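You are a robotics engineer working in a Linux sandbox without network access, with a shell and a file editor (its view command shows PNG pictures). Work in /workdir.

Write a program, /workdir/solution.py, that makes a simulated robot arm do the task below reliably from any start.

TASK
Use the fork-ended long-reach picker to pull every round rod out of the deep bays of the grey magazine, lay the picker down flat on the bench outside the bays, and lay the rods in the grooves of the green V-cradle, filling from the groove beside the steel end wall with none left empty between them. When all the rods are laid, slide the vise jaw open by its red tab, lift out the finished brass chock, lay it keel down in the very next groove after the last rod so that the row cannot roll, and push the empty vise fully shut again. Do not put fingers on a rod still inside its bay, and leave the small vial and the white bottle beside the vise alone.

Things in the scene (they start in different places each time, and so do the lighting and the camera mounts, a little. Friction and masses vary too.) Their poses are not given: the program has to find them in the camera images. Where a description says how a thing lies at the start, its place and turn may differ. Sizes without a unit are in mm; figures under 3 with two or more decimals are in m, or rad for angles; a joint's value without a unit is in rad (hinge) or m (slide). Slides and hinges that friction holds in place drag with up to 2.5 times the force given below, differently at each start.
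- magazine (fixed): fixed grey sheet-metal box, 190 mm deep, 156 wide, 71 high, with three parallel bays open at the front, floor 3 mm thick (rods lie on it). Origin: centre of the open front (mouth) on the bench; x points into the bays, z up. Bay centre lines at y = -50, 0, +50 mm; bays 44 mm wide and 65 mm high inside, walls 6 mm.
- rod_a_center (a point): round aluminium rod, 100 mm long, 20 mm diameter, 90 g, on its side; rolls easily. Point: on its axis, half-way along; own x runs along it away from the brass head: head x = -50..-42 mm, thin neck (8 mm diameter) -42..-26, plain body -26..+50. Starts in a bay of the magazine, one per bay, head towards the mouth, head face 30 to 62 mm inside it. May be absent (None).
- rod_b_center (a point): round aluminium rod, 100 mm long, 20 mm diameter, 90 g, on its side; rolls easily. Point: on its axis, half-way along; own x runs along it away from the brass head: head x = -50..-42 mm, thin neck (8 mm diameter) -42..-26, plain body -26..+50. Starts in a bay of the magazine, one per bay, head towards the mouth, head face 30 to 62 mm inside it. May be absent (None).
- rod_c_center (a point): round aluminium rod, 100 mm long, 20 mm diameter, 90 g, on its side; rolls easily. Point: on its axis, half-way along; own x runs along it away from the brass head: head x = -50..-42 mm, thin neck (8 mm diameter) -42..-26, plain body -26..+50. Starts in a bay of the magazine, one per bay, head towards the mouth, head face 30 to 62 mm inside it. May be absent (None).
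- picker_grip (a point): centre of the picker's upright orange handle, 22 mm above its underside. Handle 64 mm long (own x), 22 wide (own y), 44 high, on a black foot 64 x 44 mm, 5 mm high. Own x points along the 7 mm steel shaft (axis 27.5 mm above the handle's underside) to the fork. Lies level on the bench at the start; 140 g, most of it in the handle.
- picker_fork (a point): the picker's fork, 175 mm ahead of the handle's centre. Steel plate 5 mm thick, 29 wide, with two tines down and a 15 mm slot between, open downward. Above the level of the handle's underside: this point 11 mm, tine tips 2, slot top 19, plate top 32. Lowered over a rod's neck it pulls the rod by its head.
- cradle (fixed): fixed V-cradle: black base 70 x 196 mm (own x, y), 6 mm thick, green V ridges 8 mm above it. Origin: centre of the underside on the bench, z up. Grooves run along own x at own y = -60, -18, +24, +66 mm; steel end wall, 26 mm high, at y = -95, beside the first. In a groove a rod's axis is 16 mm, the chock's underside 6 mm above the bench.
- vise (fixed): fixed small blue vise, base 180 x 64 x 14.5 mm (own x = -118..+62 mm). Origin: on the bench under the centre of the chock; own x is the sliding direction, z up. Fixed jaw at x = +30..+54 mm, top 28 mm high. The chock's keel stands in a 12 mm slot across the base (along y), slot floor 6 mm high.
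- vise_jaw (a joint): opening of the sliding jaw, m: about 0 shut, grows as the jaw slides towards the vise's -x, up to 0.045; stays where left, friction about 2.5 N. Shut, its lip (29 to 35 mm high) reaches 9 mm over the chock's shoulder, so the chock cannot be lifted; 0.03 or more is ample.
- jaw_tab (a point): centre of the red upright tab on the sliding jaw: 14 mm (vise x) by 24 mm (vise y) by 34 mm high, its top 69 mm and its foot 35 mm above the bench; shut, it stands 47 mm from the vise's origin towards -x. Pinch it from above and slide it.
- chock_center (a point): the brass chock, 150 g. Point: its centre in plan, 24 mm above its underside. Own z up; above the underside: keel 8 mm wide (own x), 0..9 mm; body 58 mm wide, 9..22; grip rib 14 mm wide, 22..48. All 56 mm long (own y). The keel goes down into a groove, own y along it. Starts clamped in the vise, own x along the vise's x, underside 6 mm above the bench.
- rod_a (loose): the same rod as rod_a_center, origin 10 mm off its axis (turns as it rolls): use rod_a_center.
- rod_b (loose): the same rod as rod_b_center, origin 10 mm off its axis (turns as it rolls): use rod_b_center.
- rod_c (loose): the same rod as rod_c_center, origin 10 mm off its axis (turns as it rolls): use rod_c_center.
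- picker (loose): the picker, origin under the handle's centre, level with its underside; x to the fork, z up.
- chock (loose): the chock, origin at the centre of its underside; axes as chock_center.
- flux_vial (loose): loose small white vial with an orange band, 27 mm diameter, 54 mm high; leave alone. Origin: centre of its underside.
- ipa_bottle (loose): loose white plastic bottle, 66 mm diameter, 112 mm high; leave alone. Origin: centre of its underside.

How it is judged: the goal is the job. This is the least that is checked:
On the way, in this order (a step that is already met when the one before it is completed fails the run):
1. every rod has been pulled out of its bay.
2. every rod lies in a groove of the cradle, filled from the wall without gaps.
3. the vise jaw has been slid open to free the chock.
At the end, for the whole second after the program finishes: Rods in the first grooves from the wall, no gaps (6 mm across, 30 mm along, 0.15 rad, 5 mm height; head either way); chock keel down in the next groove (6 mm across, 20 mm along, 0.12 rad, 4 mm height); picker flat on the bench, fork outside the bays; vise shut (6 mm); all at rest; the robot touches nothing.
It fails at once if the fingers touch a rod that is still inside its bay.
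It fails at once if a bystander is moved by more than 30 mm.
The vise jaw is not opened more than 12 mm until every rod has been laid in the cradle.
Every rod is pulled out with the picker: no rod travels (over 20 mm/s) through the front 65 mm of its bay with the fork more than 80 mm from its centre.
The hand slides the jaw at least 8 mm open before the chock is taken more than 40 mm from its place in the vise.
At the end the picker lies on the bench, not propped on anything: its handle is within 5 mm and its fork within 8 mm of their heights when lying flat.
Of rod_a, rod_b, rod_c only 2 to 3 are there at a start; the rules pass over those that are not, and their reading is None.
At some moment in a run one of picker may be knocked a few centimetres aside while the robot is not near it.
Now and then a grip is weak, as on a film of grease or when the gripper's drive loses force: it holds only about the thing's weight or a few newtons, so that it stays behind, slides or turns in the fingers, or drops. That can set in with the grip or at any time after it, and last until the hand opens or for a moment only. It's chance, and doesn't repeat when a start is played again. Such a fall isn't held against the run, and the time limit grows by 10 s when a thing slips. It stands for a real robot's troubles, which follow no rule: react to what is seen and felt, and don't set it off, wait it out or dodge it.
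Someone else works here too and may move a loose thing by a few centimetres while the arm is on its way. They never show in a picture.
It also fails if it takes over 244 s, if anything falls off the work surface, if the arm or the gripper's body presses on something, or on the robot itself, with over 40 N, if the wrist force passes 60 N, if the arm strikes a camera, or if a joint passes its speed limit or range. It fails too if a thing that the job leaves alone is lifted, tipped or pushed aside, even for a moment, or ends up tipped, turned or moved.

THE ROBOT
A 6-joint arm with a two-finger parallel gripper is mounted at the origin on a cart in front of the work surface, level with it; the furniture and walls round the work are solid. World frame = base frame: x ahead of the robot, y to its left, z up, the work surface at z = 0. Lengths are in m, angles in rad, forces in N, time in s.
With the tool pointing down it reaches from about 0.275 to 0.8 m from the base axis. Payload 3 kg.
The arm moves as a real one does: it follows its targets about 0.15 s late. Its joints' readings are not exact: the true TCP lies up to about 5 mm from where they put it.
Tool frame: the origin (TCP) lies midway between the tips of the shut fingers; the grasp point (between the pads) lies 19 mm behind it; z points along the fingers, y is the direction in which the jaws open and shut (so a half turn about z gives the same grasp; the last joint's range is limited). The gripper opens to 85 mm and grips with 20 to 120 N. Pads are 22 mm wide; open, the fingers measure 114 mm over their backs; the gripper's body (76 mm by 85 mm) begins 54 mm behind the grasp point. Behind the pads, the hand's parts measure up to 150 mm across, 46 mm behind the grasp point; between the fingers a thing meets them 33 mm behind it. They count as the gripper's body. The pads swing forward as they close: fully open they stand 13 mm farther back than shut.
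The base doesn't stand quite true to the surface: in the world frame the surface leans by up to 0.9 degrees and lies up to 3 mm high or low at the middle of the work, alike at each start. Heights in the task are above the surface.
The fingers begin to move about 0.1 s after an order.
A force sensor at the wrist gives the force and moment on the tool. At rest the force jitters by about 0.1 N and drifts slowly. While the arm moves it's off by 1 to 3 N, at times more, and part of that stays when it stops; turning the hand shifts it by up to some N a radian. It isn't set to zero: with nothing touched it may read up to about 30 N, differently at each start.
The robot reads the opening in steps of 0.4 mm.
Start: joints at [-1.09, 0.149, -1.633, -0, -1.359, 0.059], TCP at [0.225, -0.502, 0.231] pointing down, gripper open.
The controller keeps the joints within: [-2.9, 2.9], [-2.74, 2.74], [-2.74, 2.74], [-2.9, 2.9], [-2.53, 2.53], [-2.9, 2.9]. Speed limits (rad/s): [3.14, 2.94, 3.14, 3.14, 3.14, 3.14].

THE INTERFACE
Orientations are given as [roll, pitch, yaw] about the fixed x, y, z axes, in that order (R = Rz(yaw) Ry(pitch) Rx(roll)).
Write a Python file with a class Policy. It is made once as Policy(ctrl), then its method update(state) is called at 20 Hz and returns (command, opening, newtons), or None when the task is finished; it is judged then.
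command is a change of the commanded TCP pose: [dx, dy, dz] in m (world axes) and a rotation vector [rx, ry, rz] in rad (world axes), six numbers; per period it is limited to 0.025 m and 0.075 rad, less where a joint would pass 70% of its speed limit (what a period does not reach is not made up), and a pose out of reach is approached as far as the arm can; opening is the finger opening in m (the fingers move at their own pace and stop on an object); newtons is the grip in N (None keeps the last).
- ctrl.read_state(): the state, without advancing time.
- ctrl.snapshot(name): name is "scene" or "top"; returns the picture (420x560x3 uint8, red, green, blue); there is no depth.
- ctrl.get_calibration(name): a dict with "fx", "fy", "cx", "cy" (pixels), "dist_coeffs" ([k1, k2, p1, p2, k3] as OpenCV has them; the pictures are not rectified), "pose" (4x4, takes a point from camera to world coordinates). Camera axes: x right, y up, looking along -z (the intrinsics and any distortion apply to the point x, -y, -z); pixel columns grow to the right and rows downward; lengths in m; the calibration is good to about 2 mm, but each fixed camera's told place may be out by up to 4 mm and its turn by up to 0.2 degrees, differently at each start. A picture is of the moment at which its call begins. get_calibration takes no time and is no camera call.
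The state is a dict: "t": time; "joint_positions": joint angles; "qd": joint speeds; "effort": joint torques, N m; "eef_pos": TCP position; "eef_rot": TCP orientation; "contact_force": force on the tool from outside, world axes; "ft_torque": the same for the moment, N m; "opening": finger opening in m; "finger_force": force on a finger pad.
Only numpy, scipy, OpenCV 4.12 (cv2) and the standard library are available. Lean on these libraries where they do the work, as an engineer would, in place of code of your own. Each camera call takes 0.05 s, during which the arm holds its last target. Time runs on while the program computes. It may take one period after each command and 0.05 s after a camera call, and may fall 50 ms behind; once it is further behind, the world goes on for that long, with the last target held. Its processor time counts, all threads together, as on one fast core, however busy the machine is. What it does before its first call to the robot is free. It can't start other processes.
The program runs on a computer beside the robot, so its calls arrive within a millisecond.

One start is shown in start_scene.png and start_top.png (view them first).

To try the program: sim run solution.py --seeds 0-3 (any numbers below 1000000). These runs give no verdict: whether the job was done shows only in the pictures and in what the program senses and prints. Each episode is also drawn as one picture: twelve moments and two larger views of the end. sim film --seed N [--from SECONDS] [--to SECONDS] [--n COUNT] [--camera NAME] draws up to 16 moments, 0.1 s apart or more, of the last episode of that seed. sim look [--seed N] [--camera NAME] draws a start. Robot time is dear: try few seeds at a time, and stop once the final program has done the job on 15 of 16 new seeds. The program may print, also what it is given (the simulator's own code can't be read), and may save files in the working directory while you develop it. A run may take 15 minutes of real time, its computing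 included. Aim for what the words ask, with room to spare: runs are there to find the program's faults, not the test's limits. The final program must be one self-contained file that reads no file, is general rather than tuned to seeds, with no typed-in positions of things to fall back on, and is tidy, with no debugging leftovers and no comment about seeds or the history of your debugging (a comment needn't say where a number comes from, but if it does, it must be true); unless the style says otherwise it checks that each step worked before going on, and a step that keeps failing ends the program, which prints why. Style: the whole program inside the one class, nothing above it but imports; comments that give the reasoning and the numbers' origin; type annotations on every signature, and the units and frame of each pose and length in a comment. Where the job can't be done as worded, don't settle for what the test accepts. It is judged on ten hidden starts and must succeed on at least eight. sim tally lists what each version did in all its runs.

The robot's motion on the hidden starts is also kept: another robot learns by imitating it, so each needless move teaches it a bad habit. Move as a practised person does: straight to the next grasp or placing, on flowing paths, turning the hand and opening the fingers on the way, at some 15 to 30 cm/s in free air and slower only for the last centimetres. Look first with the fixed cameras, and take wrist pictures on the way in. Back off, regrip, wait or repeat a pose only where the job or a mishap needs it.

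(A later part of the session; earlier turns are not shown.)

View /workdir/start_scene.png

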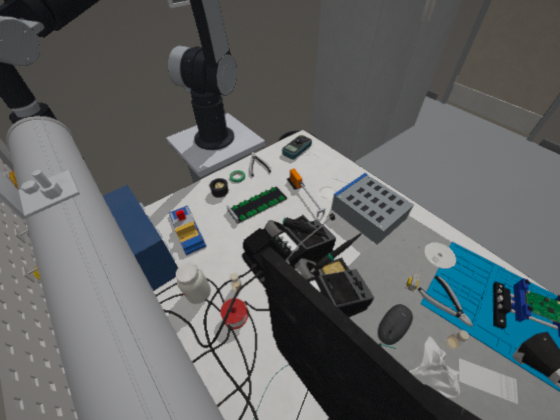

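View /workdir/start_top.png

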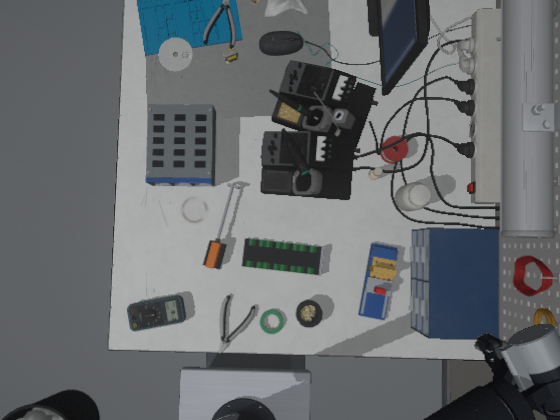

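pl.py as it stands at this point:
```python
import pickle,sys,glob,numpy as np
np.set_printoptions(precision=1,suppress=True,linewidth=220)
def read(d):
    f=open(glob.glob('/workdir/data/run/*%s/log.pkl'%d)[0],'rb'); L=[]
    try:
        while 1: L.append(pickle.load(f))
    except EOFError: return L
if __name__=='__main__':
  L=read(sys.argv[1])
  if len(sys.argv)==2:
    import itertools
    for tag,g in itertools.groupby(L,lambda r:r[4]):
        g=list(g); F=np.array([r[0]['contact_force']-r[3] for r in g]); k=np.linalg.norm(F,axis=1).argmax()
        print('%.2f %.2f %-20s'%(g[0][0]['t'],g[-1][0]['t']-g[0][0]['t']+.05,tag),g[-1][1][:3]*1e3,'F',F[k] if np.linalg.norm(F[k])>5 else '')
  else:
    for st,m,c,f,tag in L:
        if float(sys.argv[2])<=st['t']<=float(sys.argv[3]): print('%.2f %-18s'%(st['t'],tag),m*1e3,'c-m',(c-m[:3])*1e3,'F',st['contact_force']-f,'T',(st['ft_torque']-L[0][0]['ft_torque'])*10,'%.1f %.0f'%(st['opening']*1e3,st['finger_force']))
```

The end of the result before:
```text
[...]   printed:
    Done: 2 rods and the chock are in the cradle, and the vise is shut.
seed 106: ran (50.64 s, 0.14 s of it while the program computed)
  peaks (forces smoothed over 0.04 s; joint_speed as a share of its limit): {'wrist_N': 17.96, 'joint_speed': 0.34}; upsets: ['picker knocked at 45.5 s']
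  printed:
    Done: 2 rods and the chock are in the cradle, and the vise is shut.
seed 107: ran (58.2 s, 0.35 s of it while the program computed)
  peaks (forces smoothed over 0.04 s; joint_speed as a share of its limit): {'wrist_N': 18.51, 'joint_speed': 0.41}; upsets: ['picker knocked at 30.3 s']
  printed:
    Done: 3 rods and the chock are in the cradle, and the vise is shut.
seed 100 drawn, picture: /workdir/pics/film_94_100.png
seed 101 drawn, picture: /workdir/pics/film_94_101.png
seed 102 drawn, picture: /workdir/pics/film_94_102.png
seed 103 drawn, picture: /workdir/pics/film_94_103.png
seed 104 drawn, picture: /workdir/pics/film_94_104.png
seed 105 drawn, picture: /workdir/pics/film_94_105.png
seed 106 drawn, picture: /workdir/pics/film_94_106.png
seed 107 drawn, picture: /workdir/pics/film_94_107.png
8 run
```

```bash
cd /workdir && python3 pl.py 2924532955 11.7 12.5 | cut -c1-160; python3 pl.py 0551688861 20.9 21.6 | cut -c1-160; python3 - <<'E'
import cv2
print(cv2.imread('/workdir/pics/film_94_102.png').shape)
E
```

View /workdir/pics/film_94_102.png

```text
11.72 _probe_bay:740     [ 408.   270.1   35.4 -130.5   18.3] c-m [17.7 -1.9 -0.9] F [-1.1  0.6 -0.7] T [-0.2  1.2  0.4] 21.1 59
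11.77 _probe_bay:740     [ 412.9  271.8   40.1 -130.2   24.4] c-m [15.7 -4.1 -9.3] F [ 1.1  0.3 -0.5] T [-0.1  0.4  0.4] 21.1 59
11.82 _probe_bay:740     [ 417.9  272.6   42.  -130.7   30.6] c-m [ 13.2  -5.2 -14.2] F [1.1 0.  0.2] T [-0.1  0.   0.3] 21.1 55
11.87 _lay_picker:792    [ 422.4  272.5   40.8 -131.7   35.8] c-m [-0.  0.  0.] F [ 0.2  0.  -0.2] T [-0.1 -0.1  0.4] 21.5 53
11.97 _lay_picker:792    [ 427.1  269.2   33.  -134.7   46.8] c-m [-9.2  3.3  7.8] F [ 0.3 -0.4 -1. ] T [-0.4 -0.6  0.4] 21.5 52
12.02 _set_down:613      [ 426.8  268.2   30.7 -136.1   50.4] c-m [-13.    4.3  10.1] F [-2.  -0.4 -4.7] T [-0.9  2.   0.5] 21.5 52
12.07 _set_down:613      [ 426.1  269.2   32.5 -141.6   47.8] c-m [-16.    3.2   8.3] F [ 0.9  1.  -1.6] T [-0.  -1.2  0.3] 21.5 52
12.12 _set_down:613      [ 422.5  270.2   35.6 -145.1   42.3] c-m [-14.8   2.3   5.2] F [0.4 0.7 0. ] T [-0.1 -0.2  0.3] 21.5 52
12.17 _set_down:613      [ 418.6  270.4   38.1 -145.4   32. ] c-m [-11.2   2.    2.2] F [ 0.  -0.  -0.1] T [-0.3  0.3  0.3] 21.5 52
12.22 _set_down:613      [ 414.8  270.6   39.7 -144.3   19.9] c-m [-7.5  1.9  0.1] F [-0.2 -0.3 -0. ] T [-0.3  0.5  0.3] 21.5 52
12.27 _set_down:613      [ 411.5  270.8   40.5 -142.5   10.6] c-m [-4.1  1.7 -1.3] F [-0.6  0.1 -0.6] T [-0.4  0.8  0.4] 21.5 52
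12.32 _set_down:613      [ 409.1  271.1   41.  -141.1    5.4] c-m [-1.7  1.3 -2.2] F [-0.4  0.1  0. ] T [-0.3  1.1  0.4] 21.5 52
12.37 _set_down:613      [ 407.9  271.6   41.1 -140.4    2.7] c-m [-0.6  0.9 -2.8] F [-0.   0.3 -0.3] T [-0.3  0.8  0.4] 21.5 52
12.42 _set_down:613      [ 407.8  272.1   40.8 -140.     1. ] c-m [-0.4  0.4 -3. ] F [ 0.   0.1 -0.4] T [-0.4  0.8  0.3] 21.5 52
12.47 _set_down:613      [ 408.1  272.5   40.7 -139.8   -0.6] c-m [-0.7 -0.  -3.4] F [0.2 0.  0. ] T [-0.3  0.5  0.4] 21.5 52
20.93 _probe_bay:739     [ 399.9  231.3   10.8 -161.4   -1.9] c-m [-0.8  0.7 18.3] F [ 0.   0.  -2.4] T [ 0.1 -0.4  0.6] 21.1 64
20.98 _probe_bay:739     [ 399.   230.8   12.7 -161.4   -0. ] c-m [ 1.4  1.2 19.8] F [ 0.5 -0.1 -2.2] T [ 0.  -0.5  0.5] 21.1 64
21.03 _probe_bay:739     [ 397.5  229.8   16.3 -161.3    3.3] c-m [ 6.6  2.1 17.8] F [ 0.1  0.  -1.5] T [-0.  -0.1  0.6] 21.1 56
21.08 _lay_picker:792    [ 396.2  229.    20.6 -161.3    5.4] c-m [ 0. -0.  0.] F [ 0.   0.  -1.1] T [-0.1 -0.1  0.6] 21.5 50
21.13 _lay_picker:792    [ 396.2  229.    24.9 -159.9    6.1] c-m [ 0.1  0.  -4.3] F [-1.5  0.1 -1.2] T [-0.1  0.7  0.5] 21.5 49
21.18 _set_down:613      [ 397.8  229.7   27.8 -157.4    4.8] c-m [-1.6 -0.6 -7.2] F [1.4 0.4 0.4] T [ 0.7 -2.   0.7] 21.5 49
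21.23 _set_down:613      [ 398.   230.2   27.7 -158.3    4.5] c-m [-1.8 -1.1 -7.1] F [-0.1 -0.1 -0.3] T [ 0.  -0.7  0.6] 21.5 49
21.28 _set_down:613      [ 398.8  231.    26.9 -159.     1.3] c-m [-2.6 -2.  -6.9] F [ 0.   0.3 -0.7] T [ 0.6 -0.7  0.7] 21.5 49
21.33 _set_down:613      [ 399.   231.1   25.7 -159.    -1.3] c-m [-2.8 -2.1 -6.1] F [ 0.  -0.1 -0.5] T [ 0.3 -0.4  0.5] 21.5 49
21.38 _set_down:613      [ 398.2  230.6   24.3 -159.1   -1.6] c-m [-2.  -1.6 -5.2] F [-0.3 -0.2 -1. ] T [ 0.  -0.2  0.7] 21.5 49
21.43 _set_down:613      [ 397.4  230.    23.2 -159.8   -1.2] c-m [-1.2 -1.  -4.6] F [-0.  -0.1 -0.6] T [-0.2 -0.   0.5] 21.5 49
21.48 _set_down:613      [ 397.1  229.8   22.5 -160.9   -1.4] c-m [-0.8 -0.8 -4.5] F [ 0.   0.  -0.5] T [-0.1  0.   0.5] 21.5 49
21.53 _set_down:613      [ 397.1  229.8   22.2 -161.5   -2.1] c-m [-0.9 -0.8 -4.6] F [ 0.1  0.  -0.2] T [-0.1 -0.2  0.5] 21.5 49
21.58 _set_down:613      [ 397.3  229.9   22.  -161.9   -3. ] c-m [-1.1 -0.9 -4.9] F [0. 0. 0.] T [-0.  -0.3  0.5] 21.5 49
(1125, 1200, 3)
```

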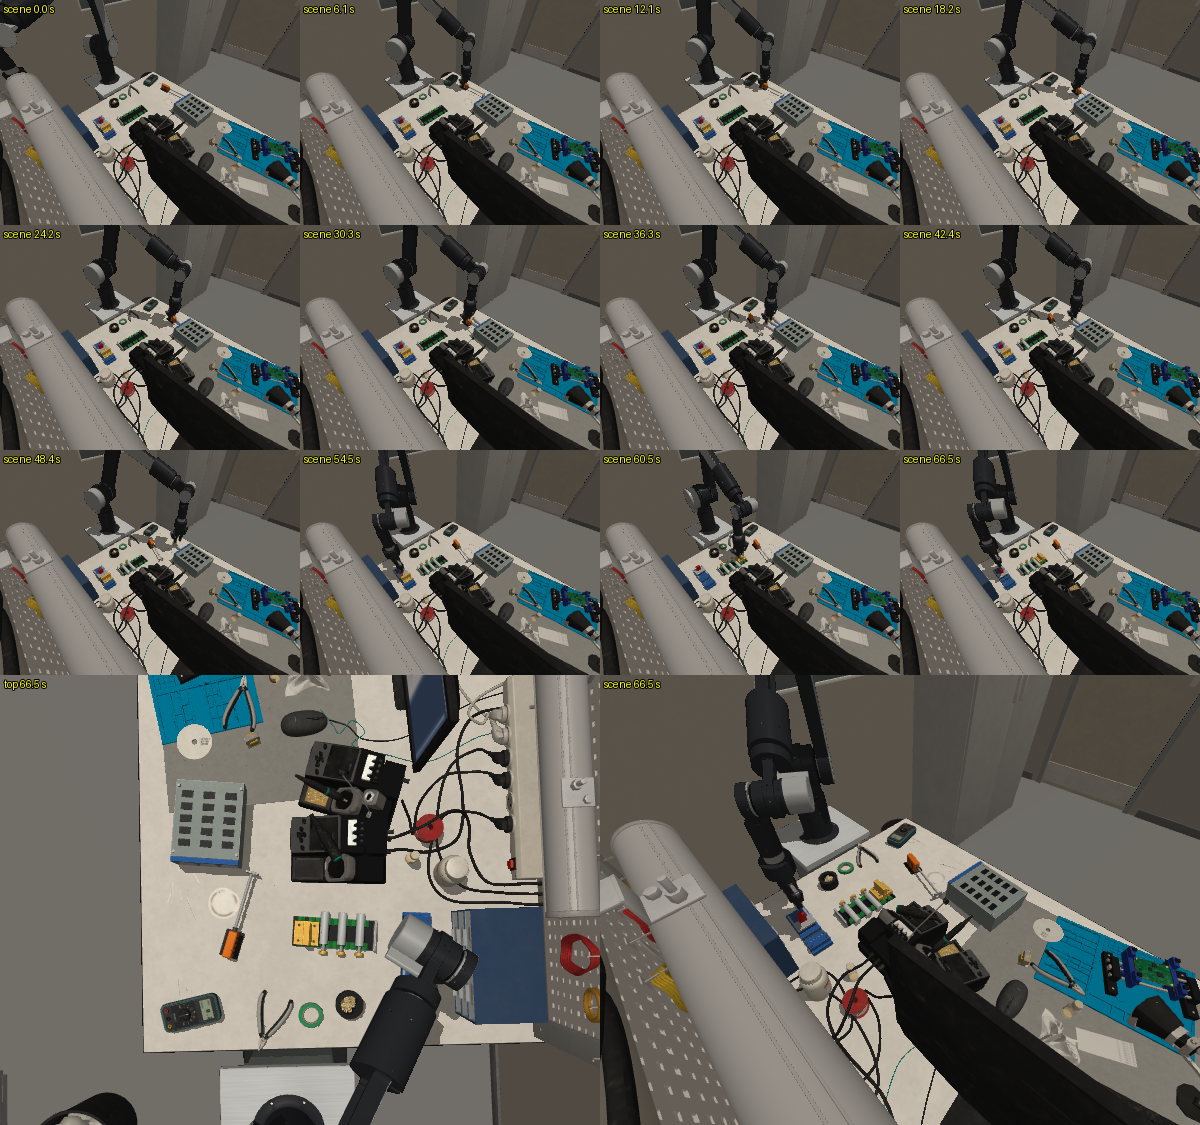

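```bash
cd /workdir && sim run solution.py --seeds 108-115; cat > ends.py <<'E'
import cv2,glob,sys,numpy as np
for name,seeds in (('a.png',range(100,108)),('b.png',range(108,116))):
    ims=[]
    for s in seeds:
        im=cv2.imread(sorted(glob.glob('pics/film_*_%d.png'%s))[-1])
        t=cv2.resize(im[830:1010,140:440],None,fx=2,fy=2,interpolation=cv2.INTER_CUBIC); c=cv2.resize(im[850:970,770:920],None,fx=3,fy=3,interpolation=cv2.INTER_CUBIC)
        t=np.hstack([t,c]); cv2.putText(t,str(s),(5,350),0,1,(0,0,255),2); ims.append(t)
    cv2.imwrite(name,np.vstack([np.hstack(ims[i:i+2]) for i in range(0,8,2)]))
E
python3 ends.py
```

View /workdir/a.png

View /workdir/b.png

```text
seed 108: ran (62.19 s, 0.19 s of it while the program computed)
  peaks (forces smoothed over 0.04 s; joint_speed as a share of its limit): {'wrist_N': 19.98, 'joint_speed': 0.29}; upsets: ['picker was moved 27 mm at 2.4 s', 'picker knocked at 30.8 s']
  printed:
    Done: 3 rods and the chock are in the cradle, and the vise is shut.
seed 109: ran (63.28 s, 0.18 s of it while the program computed)
  peaks (forces smoothed over 0.04 s; joint_speed as a share of its limit): {'wrist_N': 18.58, 'joint_speed': 0.47}
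  printed:
    37.3 s, laying the rods: it slipped out of the fingers
    Done: 3 rods and the chock are in the cradle, and the vise is shut.
seed 110: ran (49.6 s, 0.2 s of it while the program computed)
  peaks (forces smoothed over 0.04 s; joint_speed as a share of its limit): {'wrist_N': 19.13, 'joint_speed': 0.28}; upsets: ['picker knocked at 35.5 s']
  printed:
    Done: 2 rods and the chock are in the cradle, and the vise is shut.
seed 111: ran (57.92 s, 0.17 s of it while the program computed)
  peaks (forces smoothed over 0.04 s; joint_speed as a share of its limit): {'wrist_N': 25.35, 'joint_speed': 0.34}; upsets: ['picker knocked at 30.0 s']
  printed:
    26.9 s, laying the rods: it slipped out of the fingers
    43.0 s, laying the chock: it slipped out of the fingers
    Done: 2 rods and the chock are in the cradle, and the vise is shut.
seed 112: ran (70.83 s, 0.17 s of it while the program computed)
  peaks (forces smoothed over 0.04 s; joint_speed as a share of its limit): {'wrist_N': 17.92, 'joint_speed': 0.29}; upsets: ['picker knocked at 42.0 s']
  printed:
    5.4 s, emptying the bays: it has shifted in the fingers
    16.5 s, emptying the bays: it has shifted in the fingers
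    Done: 3 rods and the chock are in the cradle, and the vise is shut.
seed 113: ran (55.61 s, 0.11 s of it while the program computed)
  peaks (forces smoothed over 0.04 s; joint_speed as a share of its limit): {'wrist_N': 17.42, 'joint_speed': 0.35}
  printed:
    Done: 3 rods and the chock are in the cradle, and the vise is shut.
seed 114: ran (55.58 s, 0.28 s of it while the program computed)
  peaks (forces smoothed over 0.04 s; joint_speed as a share of its limit): {'wrist_N': 21.36, 'joint_speed': 0.28}; upsets: ['picker knocked at 44.8 s']
  printed:
    Done: 3 rods and the chock are in the cradle, and the vise is shut.
seed 115: ran (66.62 s, 0.17 s of it while the program computed)
  peaks (forces smoothed over 0.04 s; joint_speed as a share of its limit): {'wrist_N': 59.65, 'joint_speed': 0.29}
  printed:
    5.4 s, emptying the bays: it has shifted in the fingers
    16.5 s, emptying the bays: it has shifted in the fingers
    37.2 s, emptying the bays: not every rod has come out
    41.1 s, emptying the bays: the way is blocked
    46.8 s, emptying the bays: it has shifted in the fingers
    51.0 s, emptying the bays: the way is blocked
    57.9 s, emptying the bays: the way is blocked
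    64.8 s, emptying the bays: the way is blocked
    Stopped: emptying the bays failed 8 times
seed 108 drawn, picture: /workdir/pics/film_102_108.png
seed 109 drawn, picture: /workdir/pics/film_102_109.png
seed 110 drawn, picture: /workdir/pics/film_102_110.png
seed 111 drawn, picture: /workdir/pics/film_102_111.png
seed 112 drawn, picture: /workdir/pics/film_102_112.png
seed 113 drawn, picture: /workdir/pics/film_102_113.png
seed 114 drawn, picture: /workdir/pics/film_102_114.png
seed 115 drawn, picture: /workdir/pics/film_102_115.png
8 run
```

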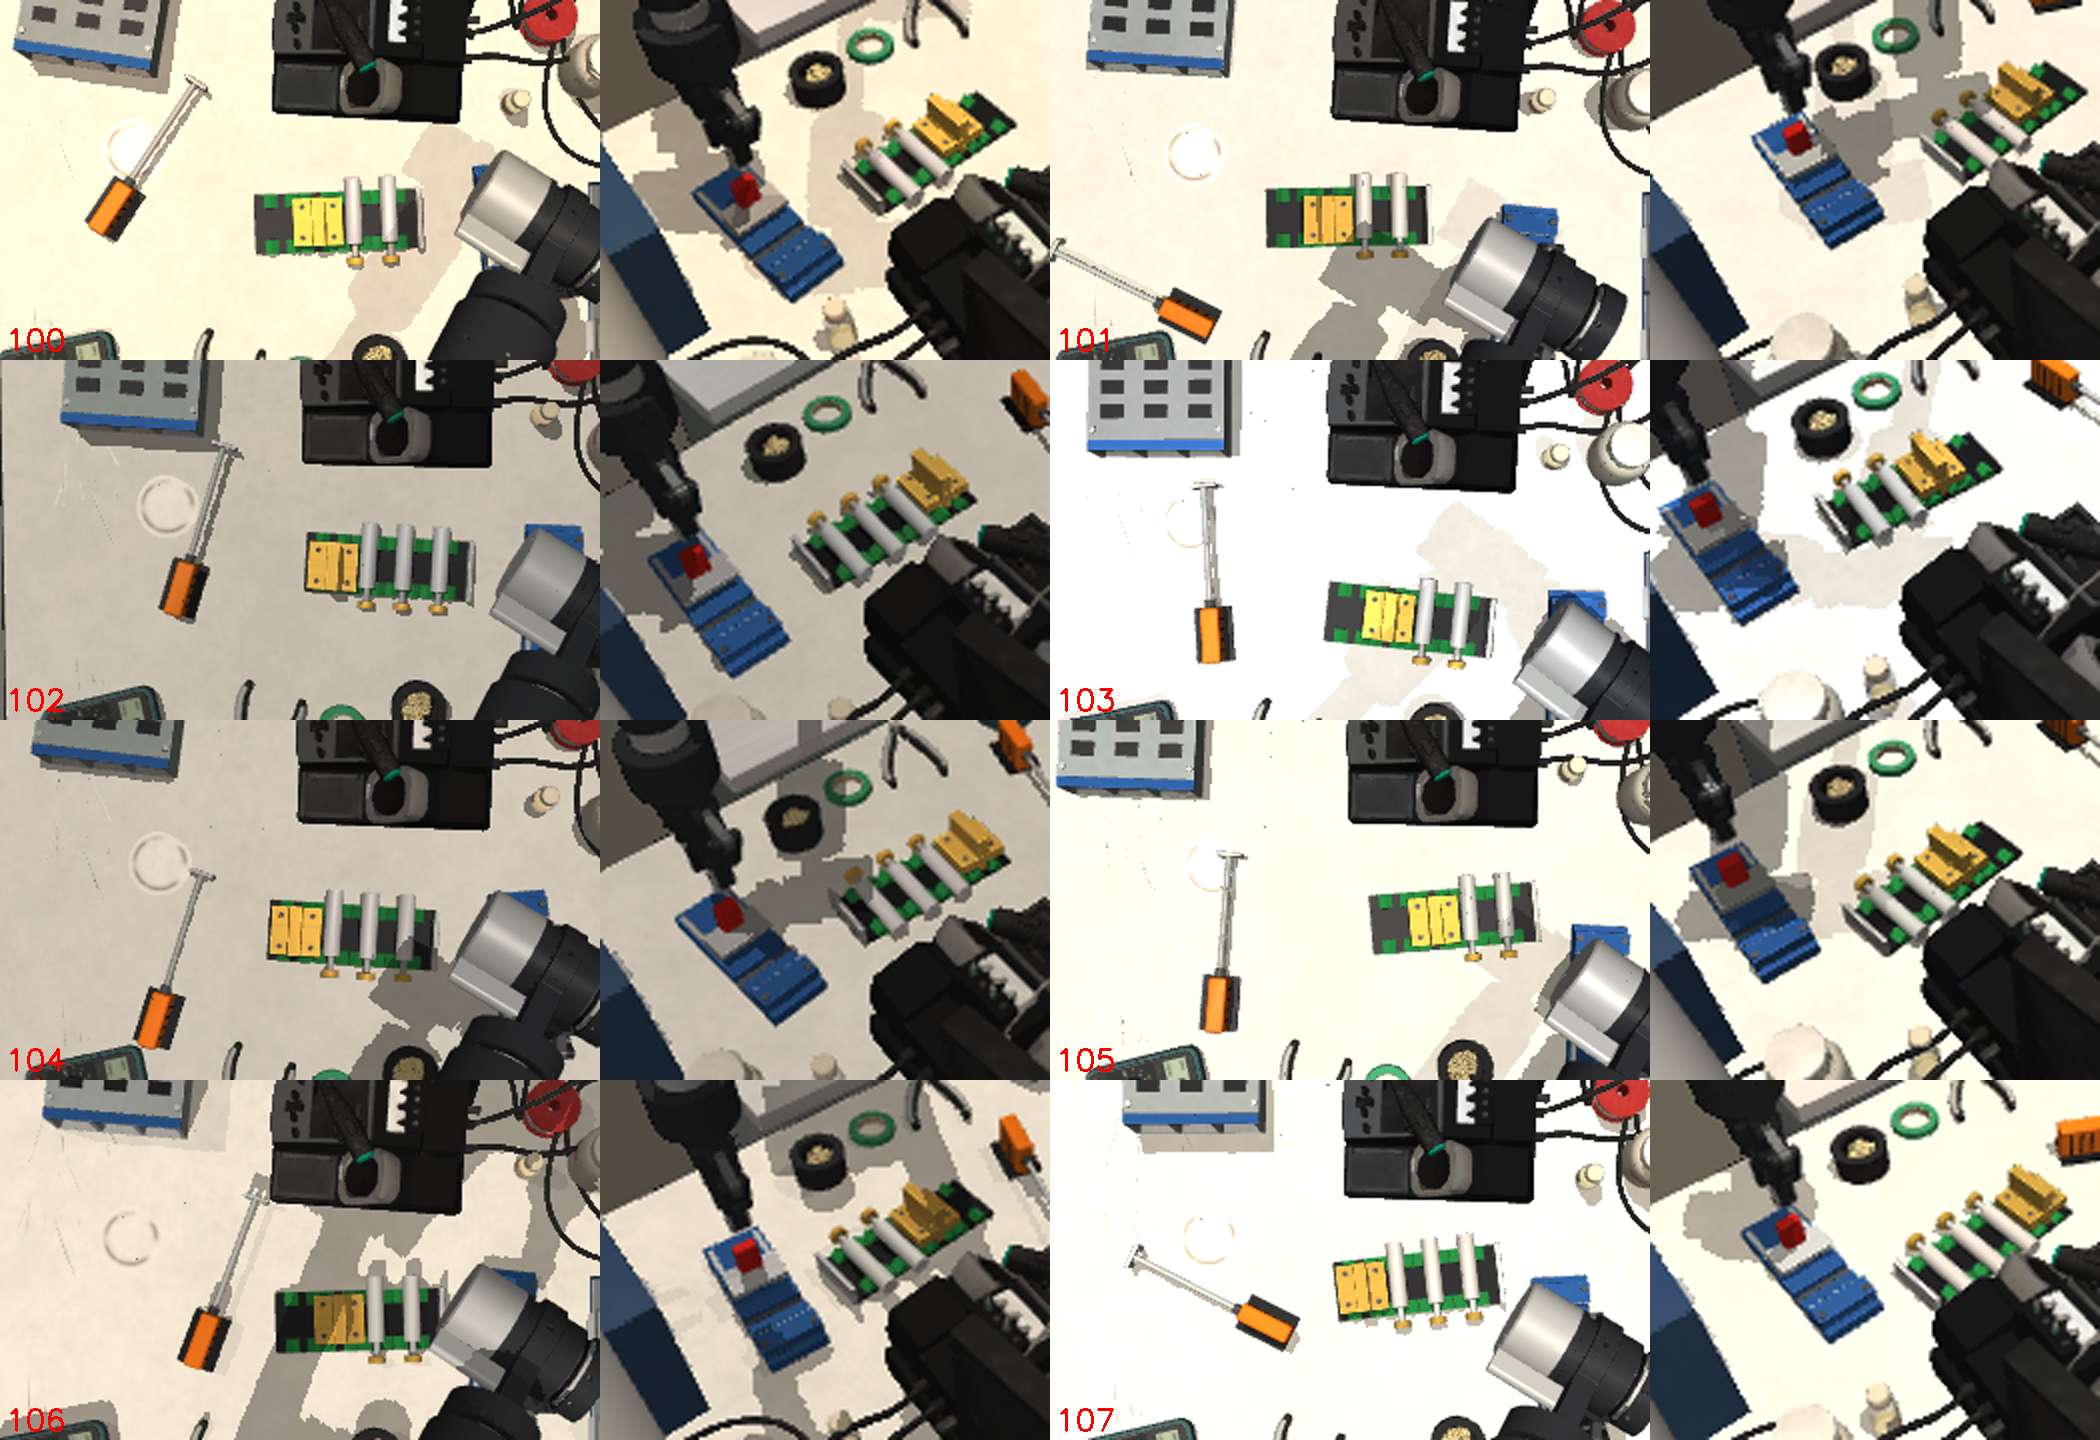

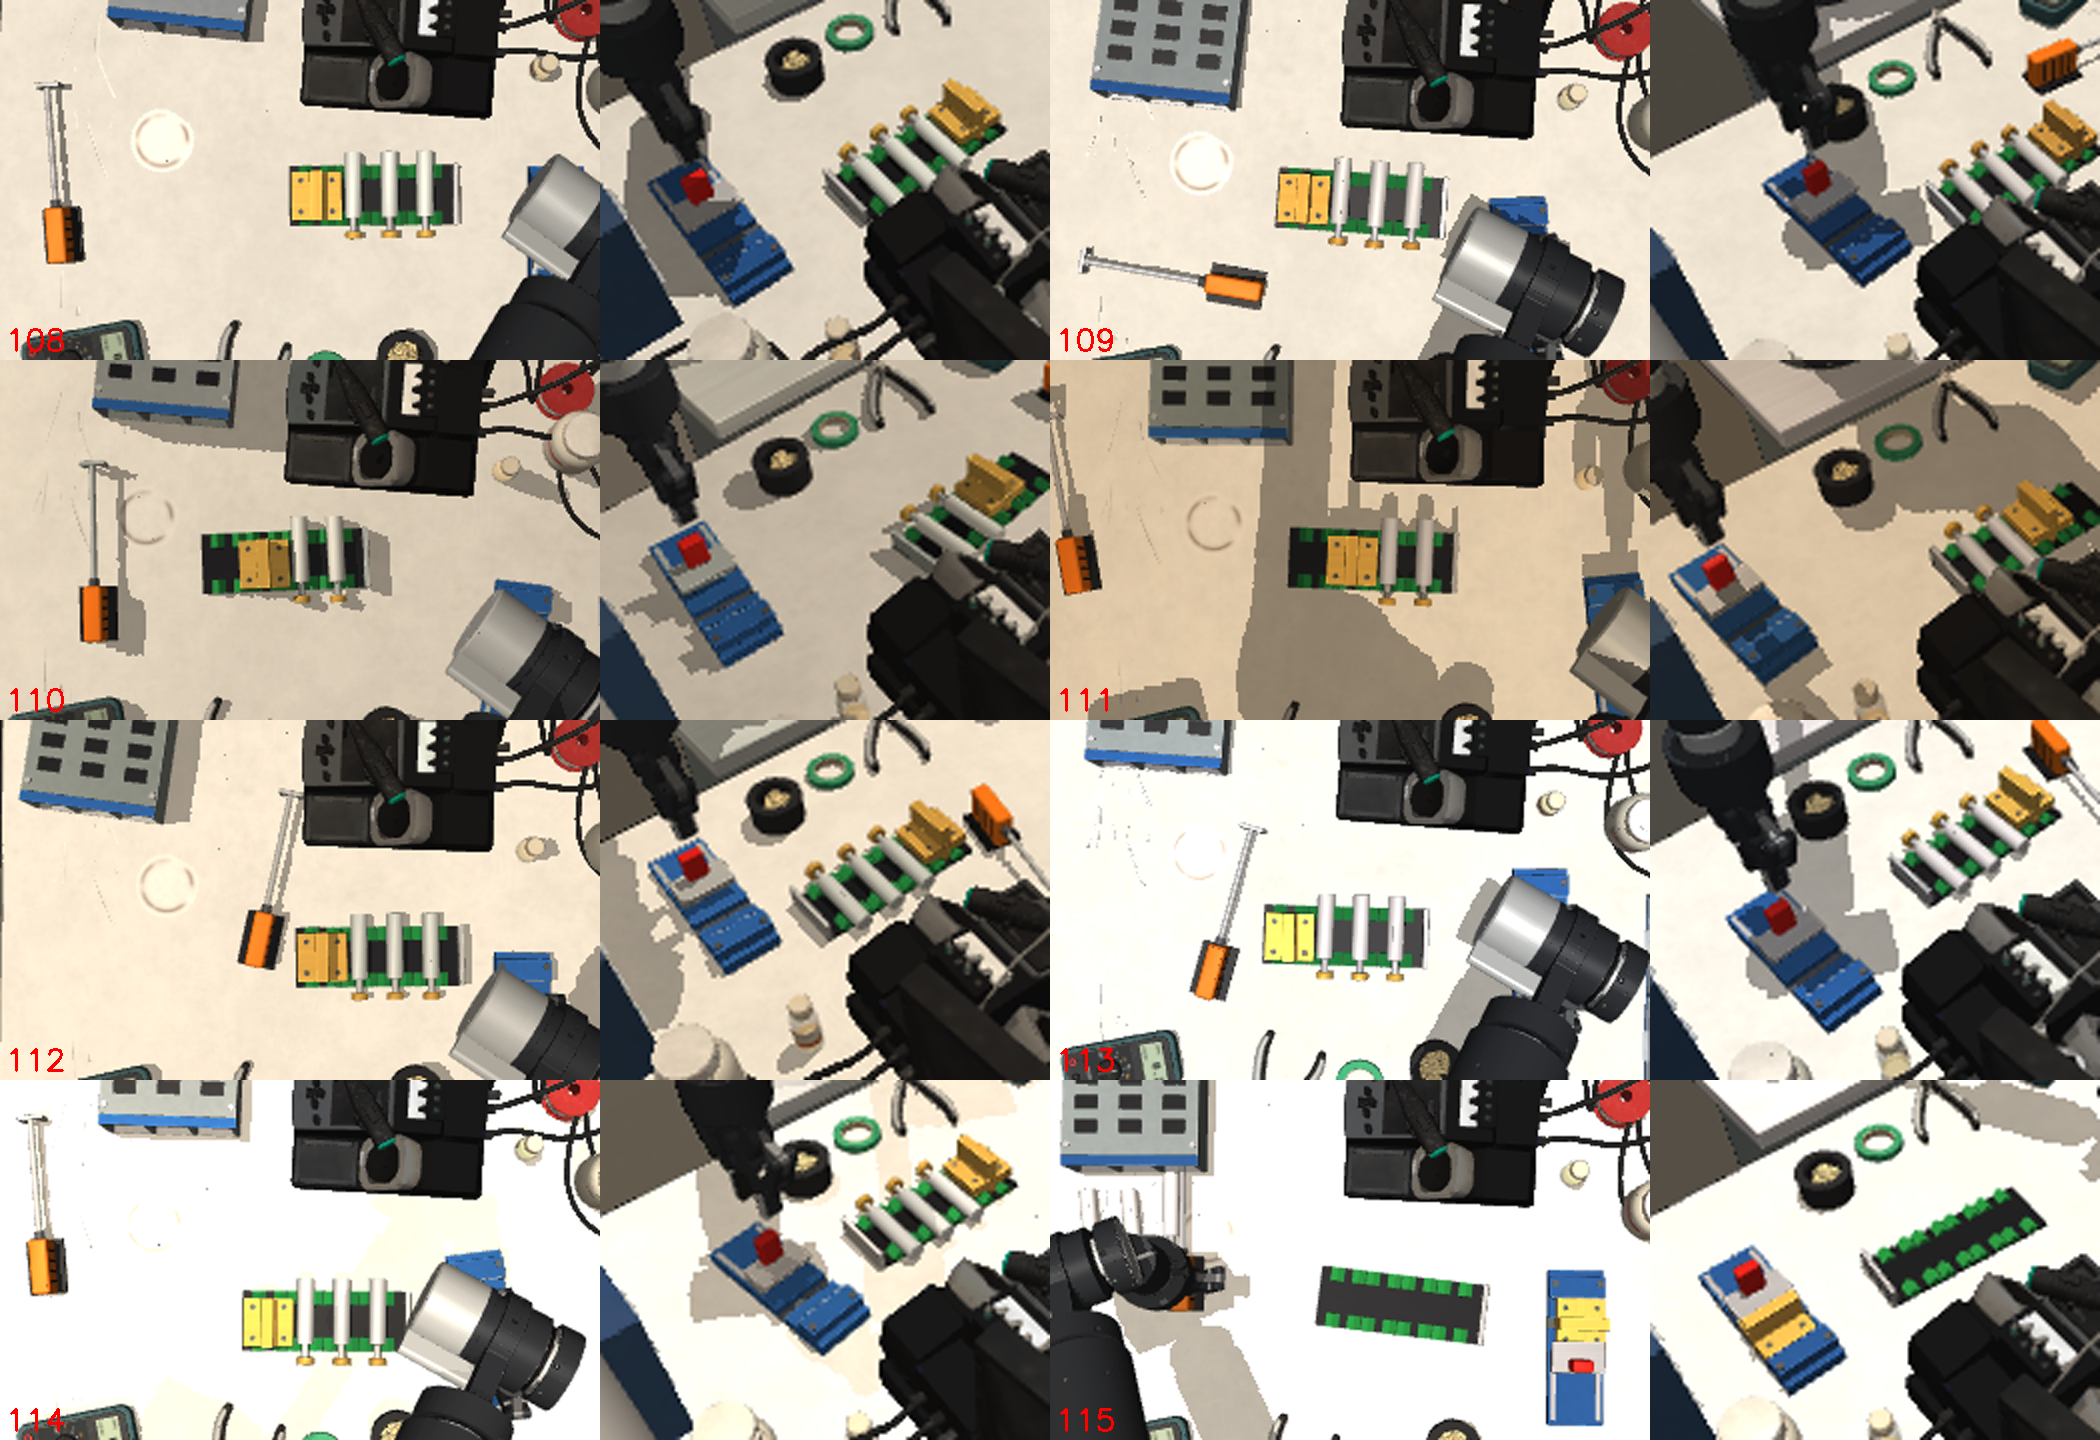

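```bash
cd /workdir && sim film --seed 115 --from 34 --to 42 --n 6 --camera top; sim tally | tail -4; cp $(ls -t pics/* | head -1) a.png
```

View /workdir/a.png

```text
picture: /workdir/pics/part_2_115.png
version 10, dev.py: 8 runs, on seeds 19-26; peak wrist force 61 N, highest fall 26 mm, largest shift of a thing to be left alone 0 mm
version 11, dev.py: 6 runs, on seeds 20-25; peak wrist force 23 N, highest fall 36 mm, largest shift of a thing to be left alone 0 mm
version 12, dev.py: 4 runs, on seeds 22-25; peak wrist force 35 N, highest fall 34 mm, largest shift of a thing to be left alone 0 mm
version 13, solution.py as it stands: 16 runs, on seeds 100-115; peak wrist force 60 N, highest fall 5 mm, largest shift of a thing to be left alone 0 mm
```

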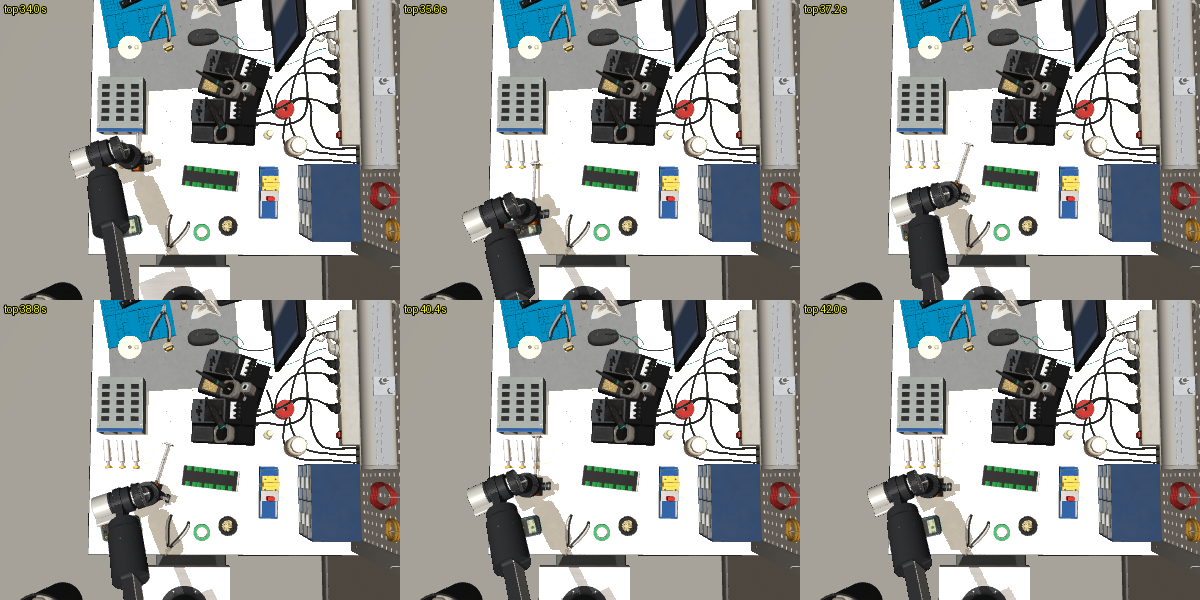

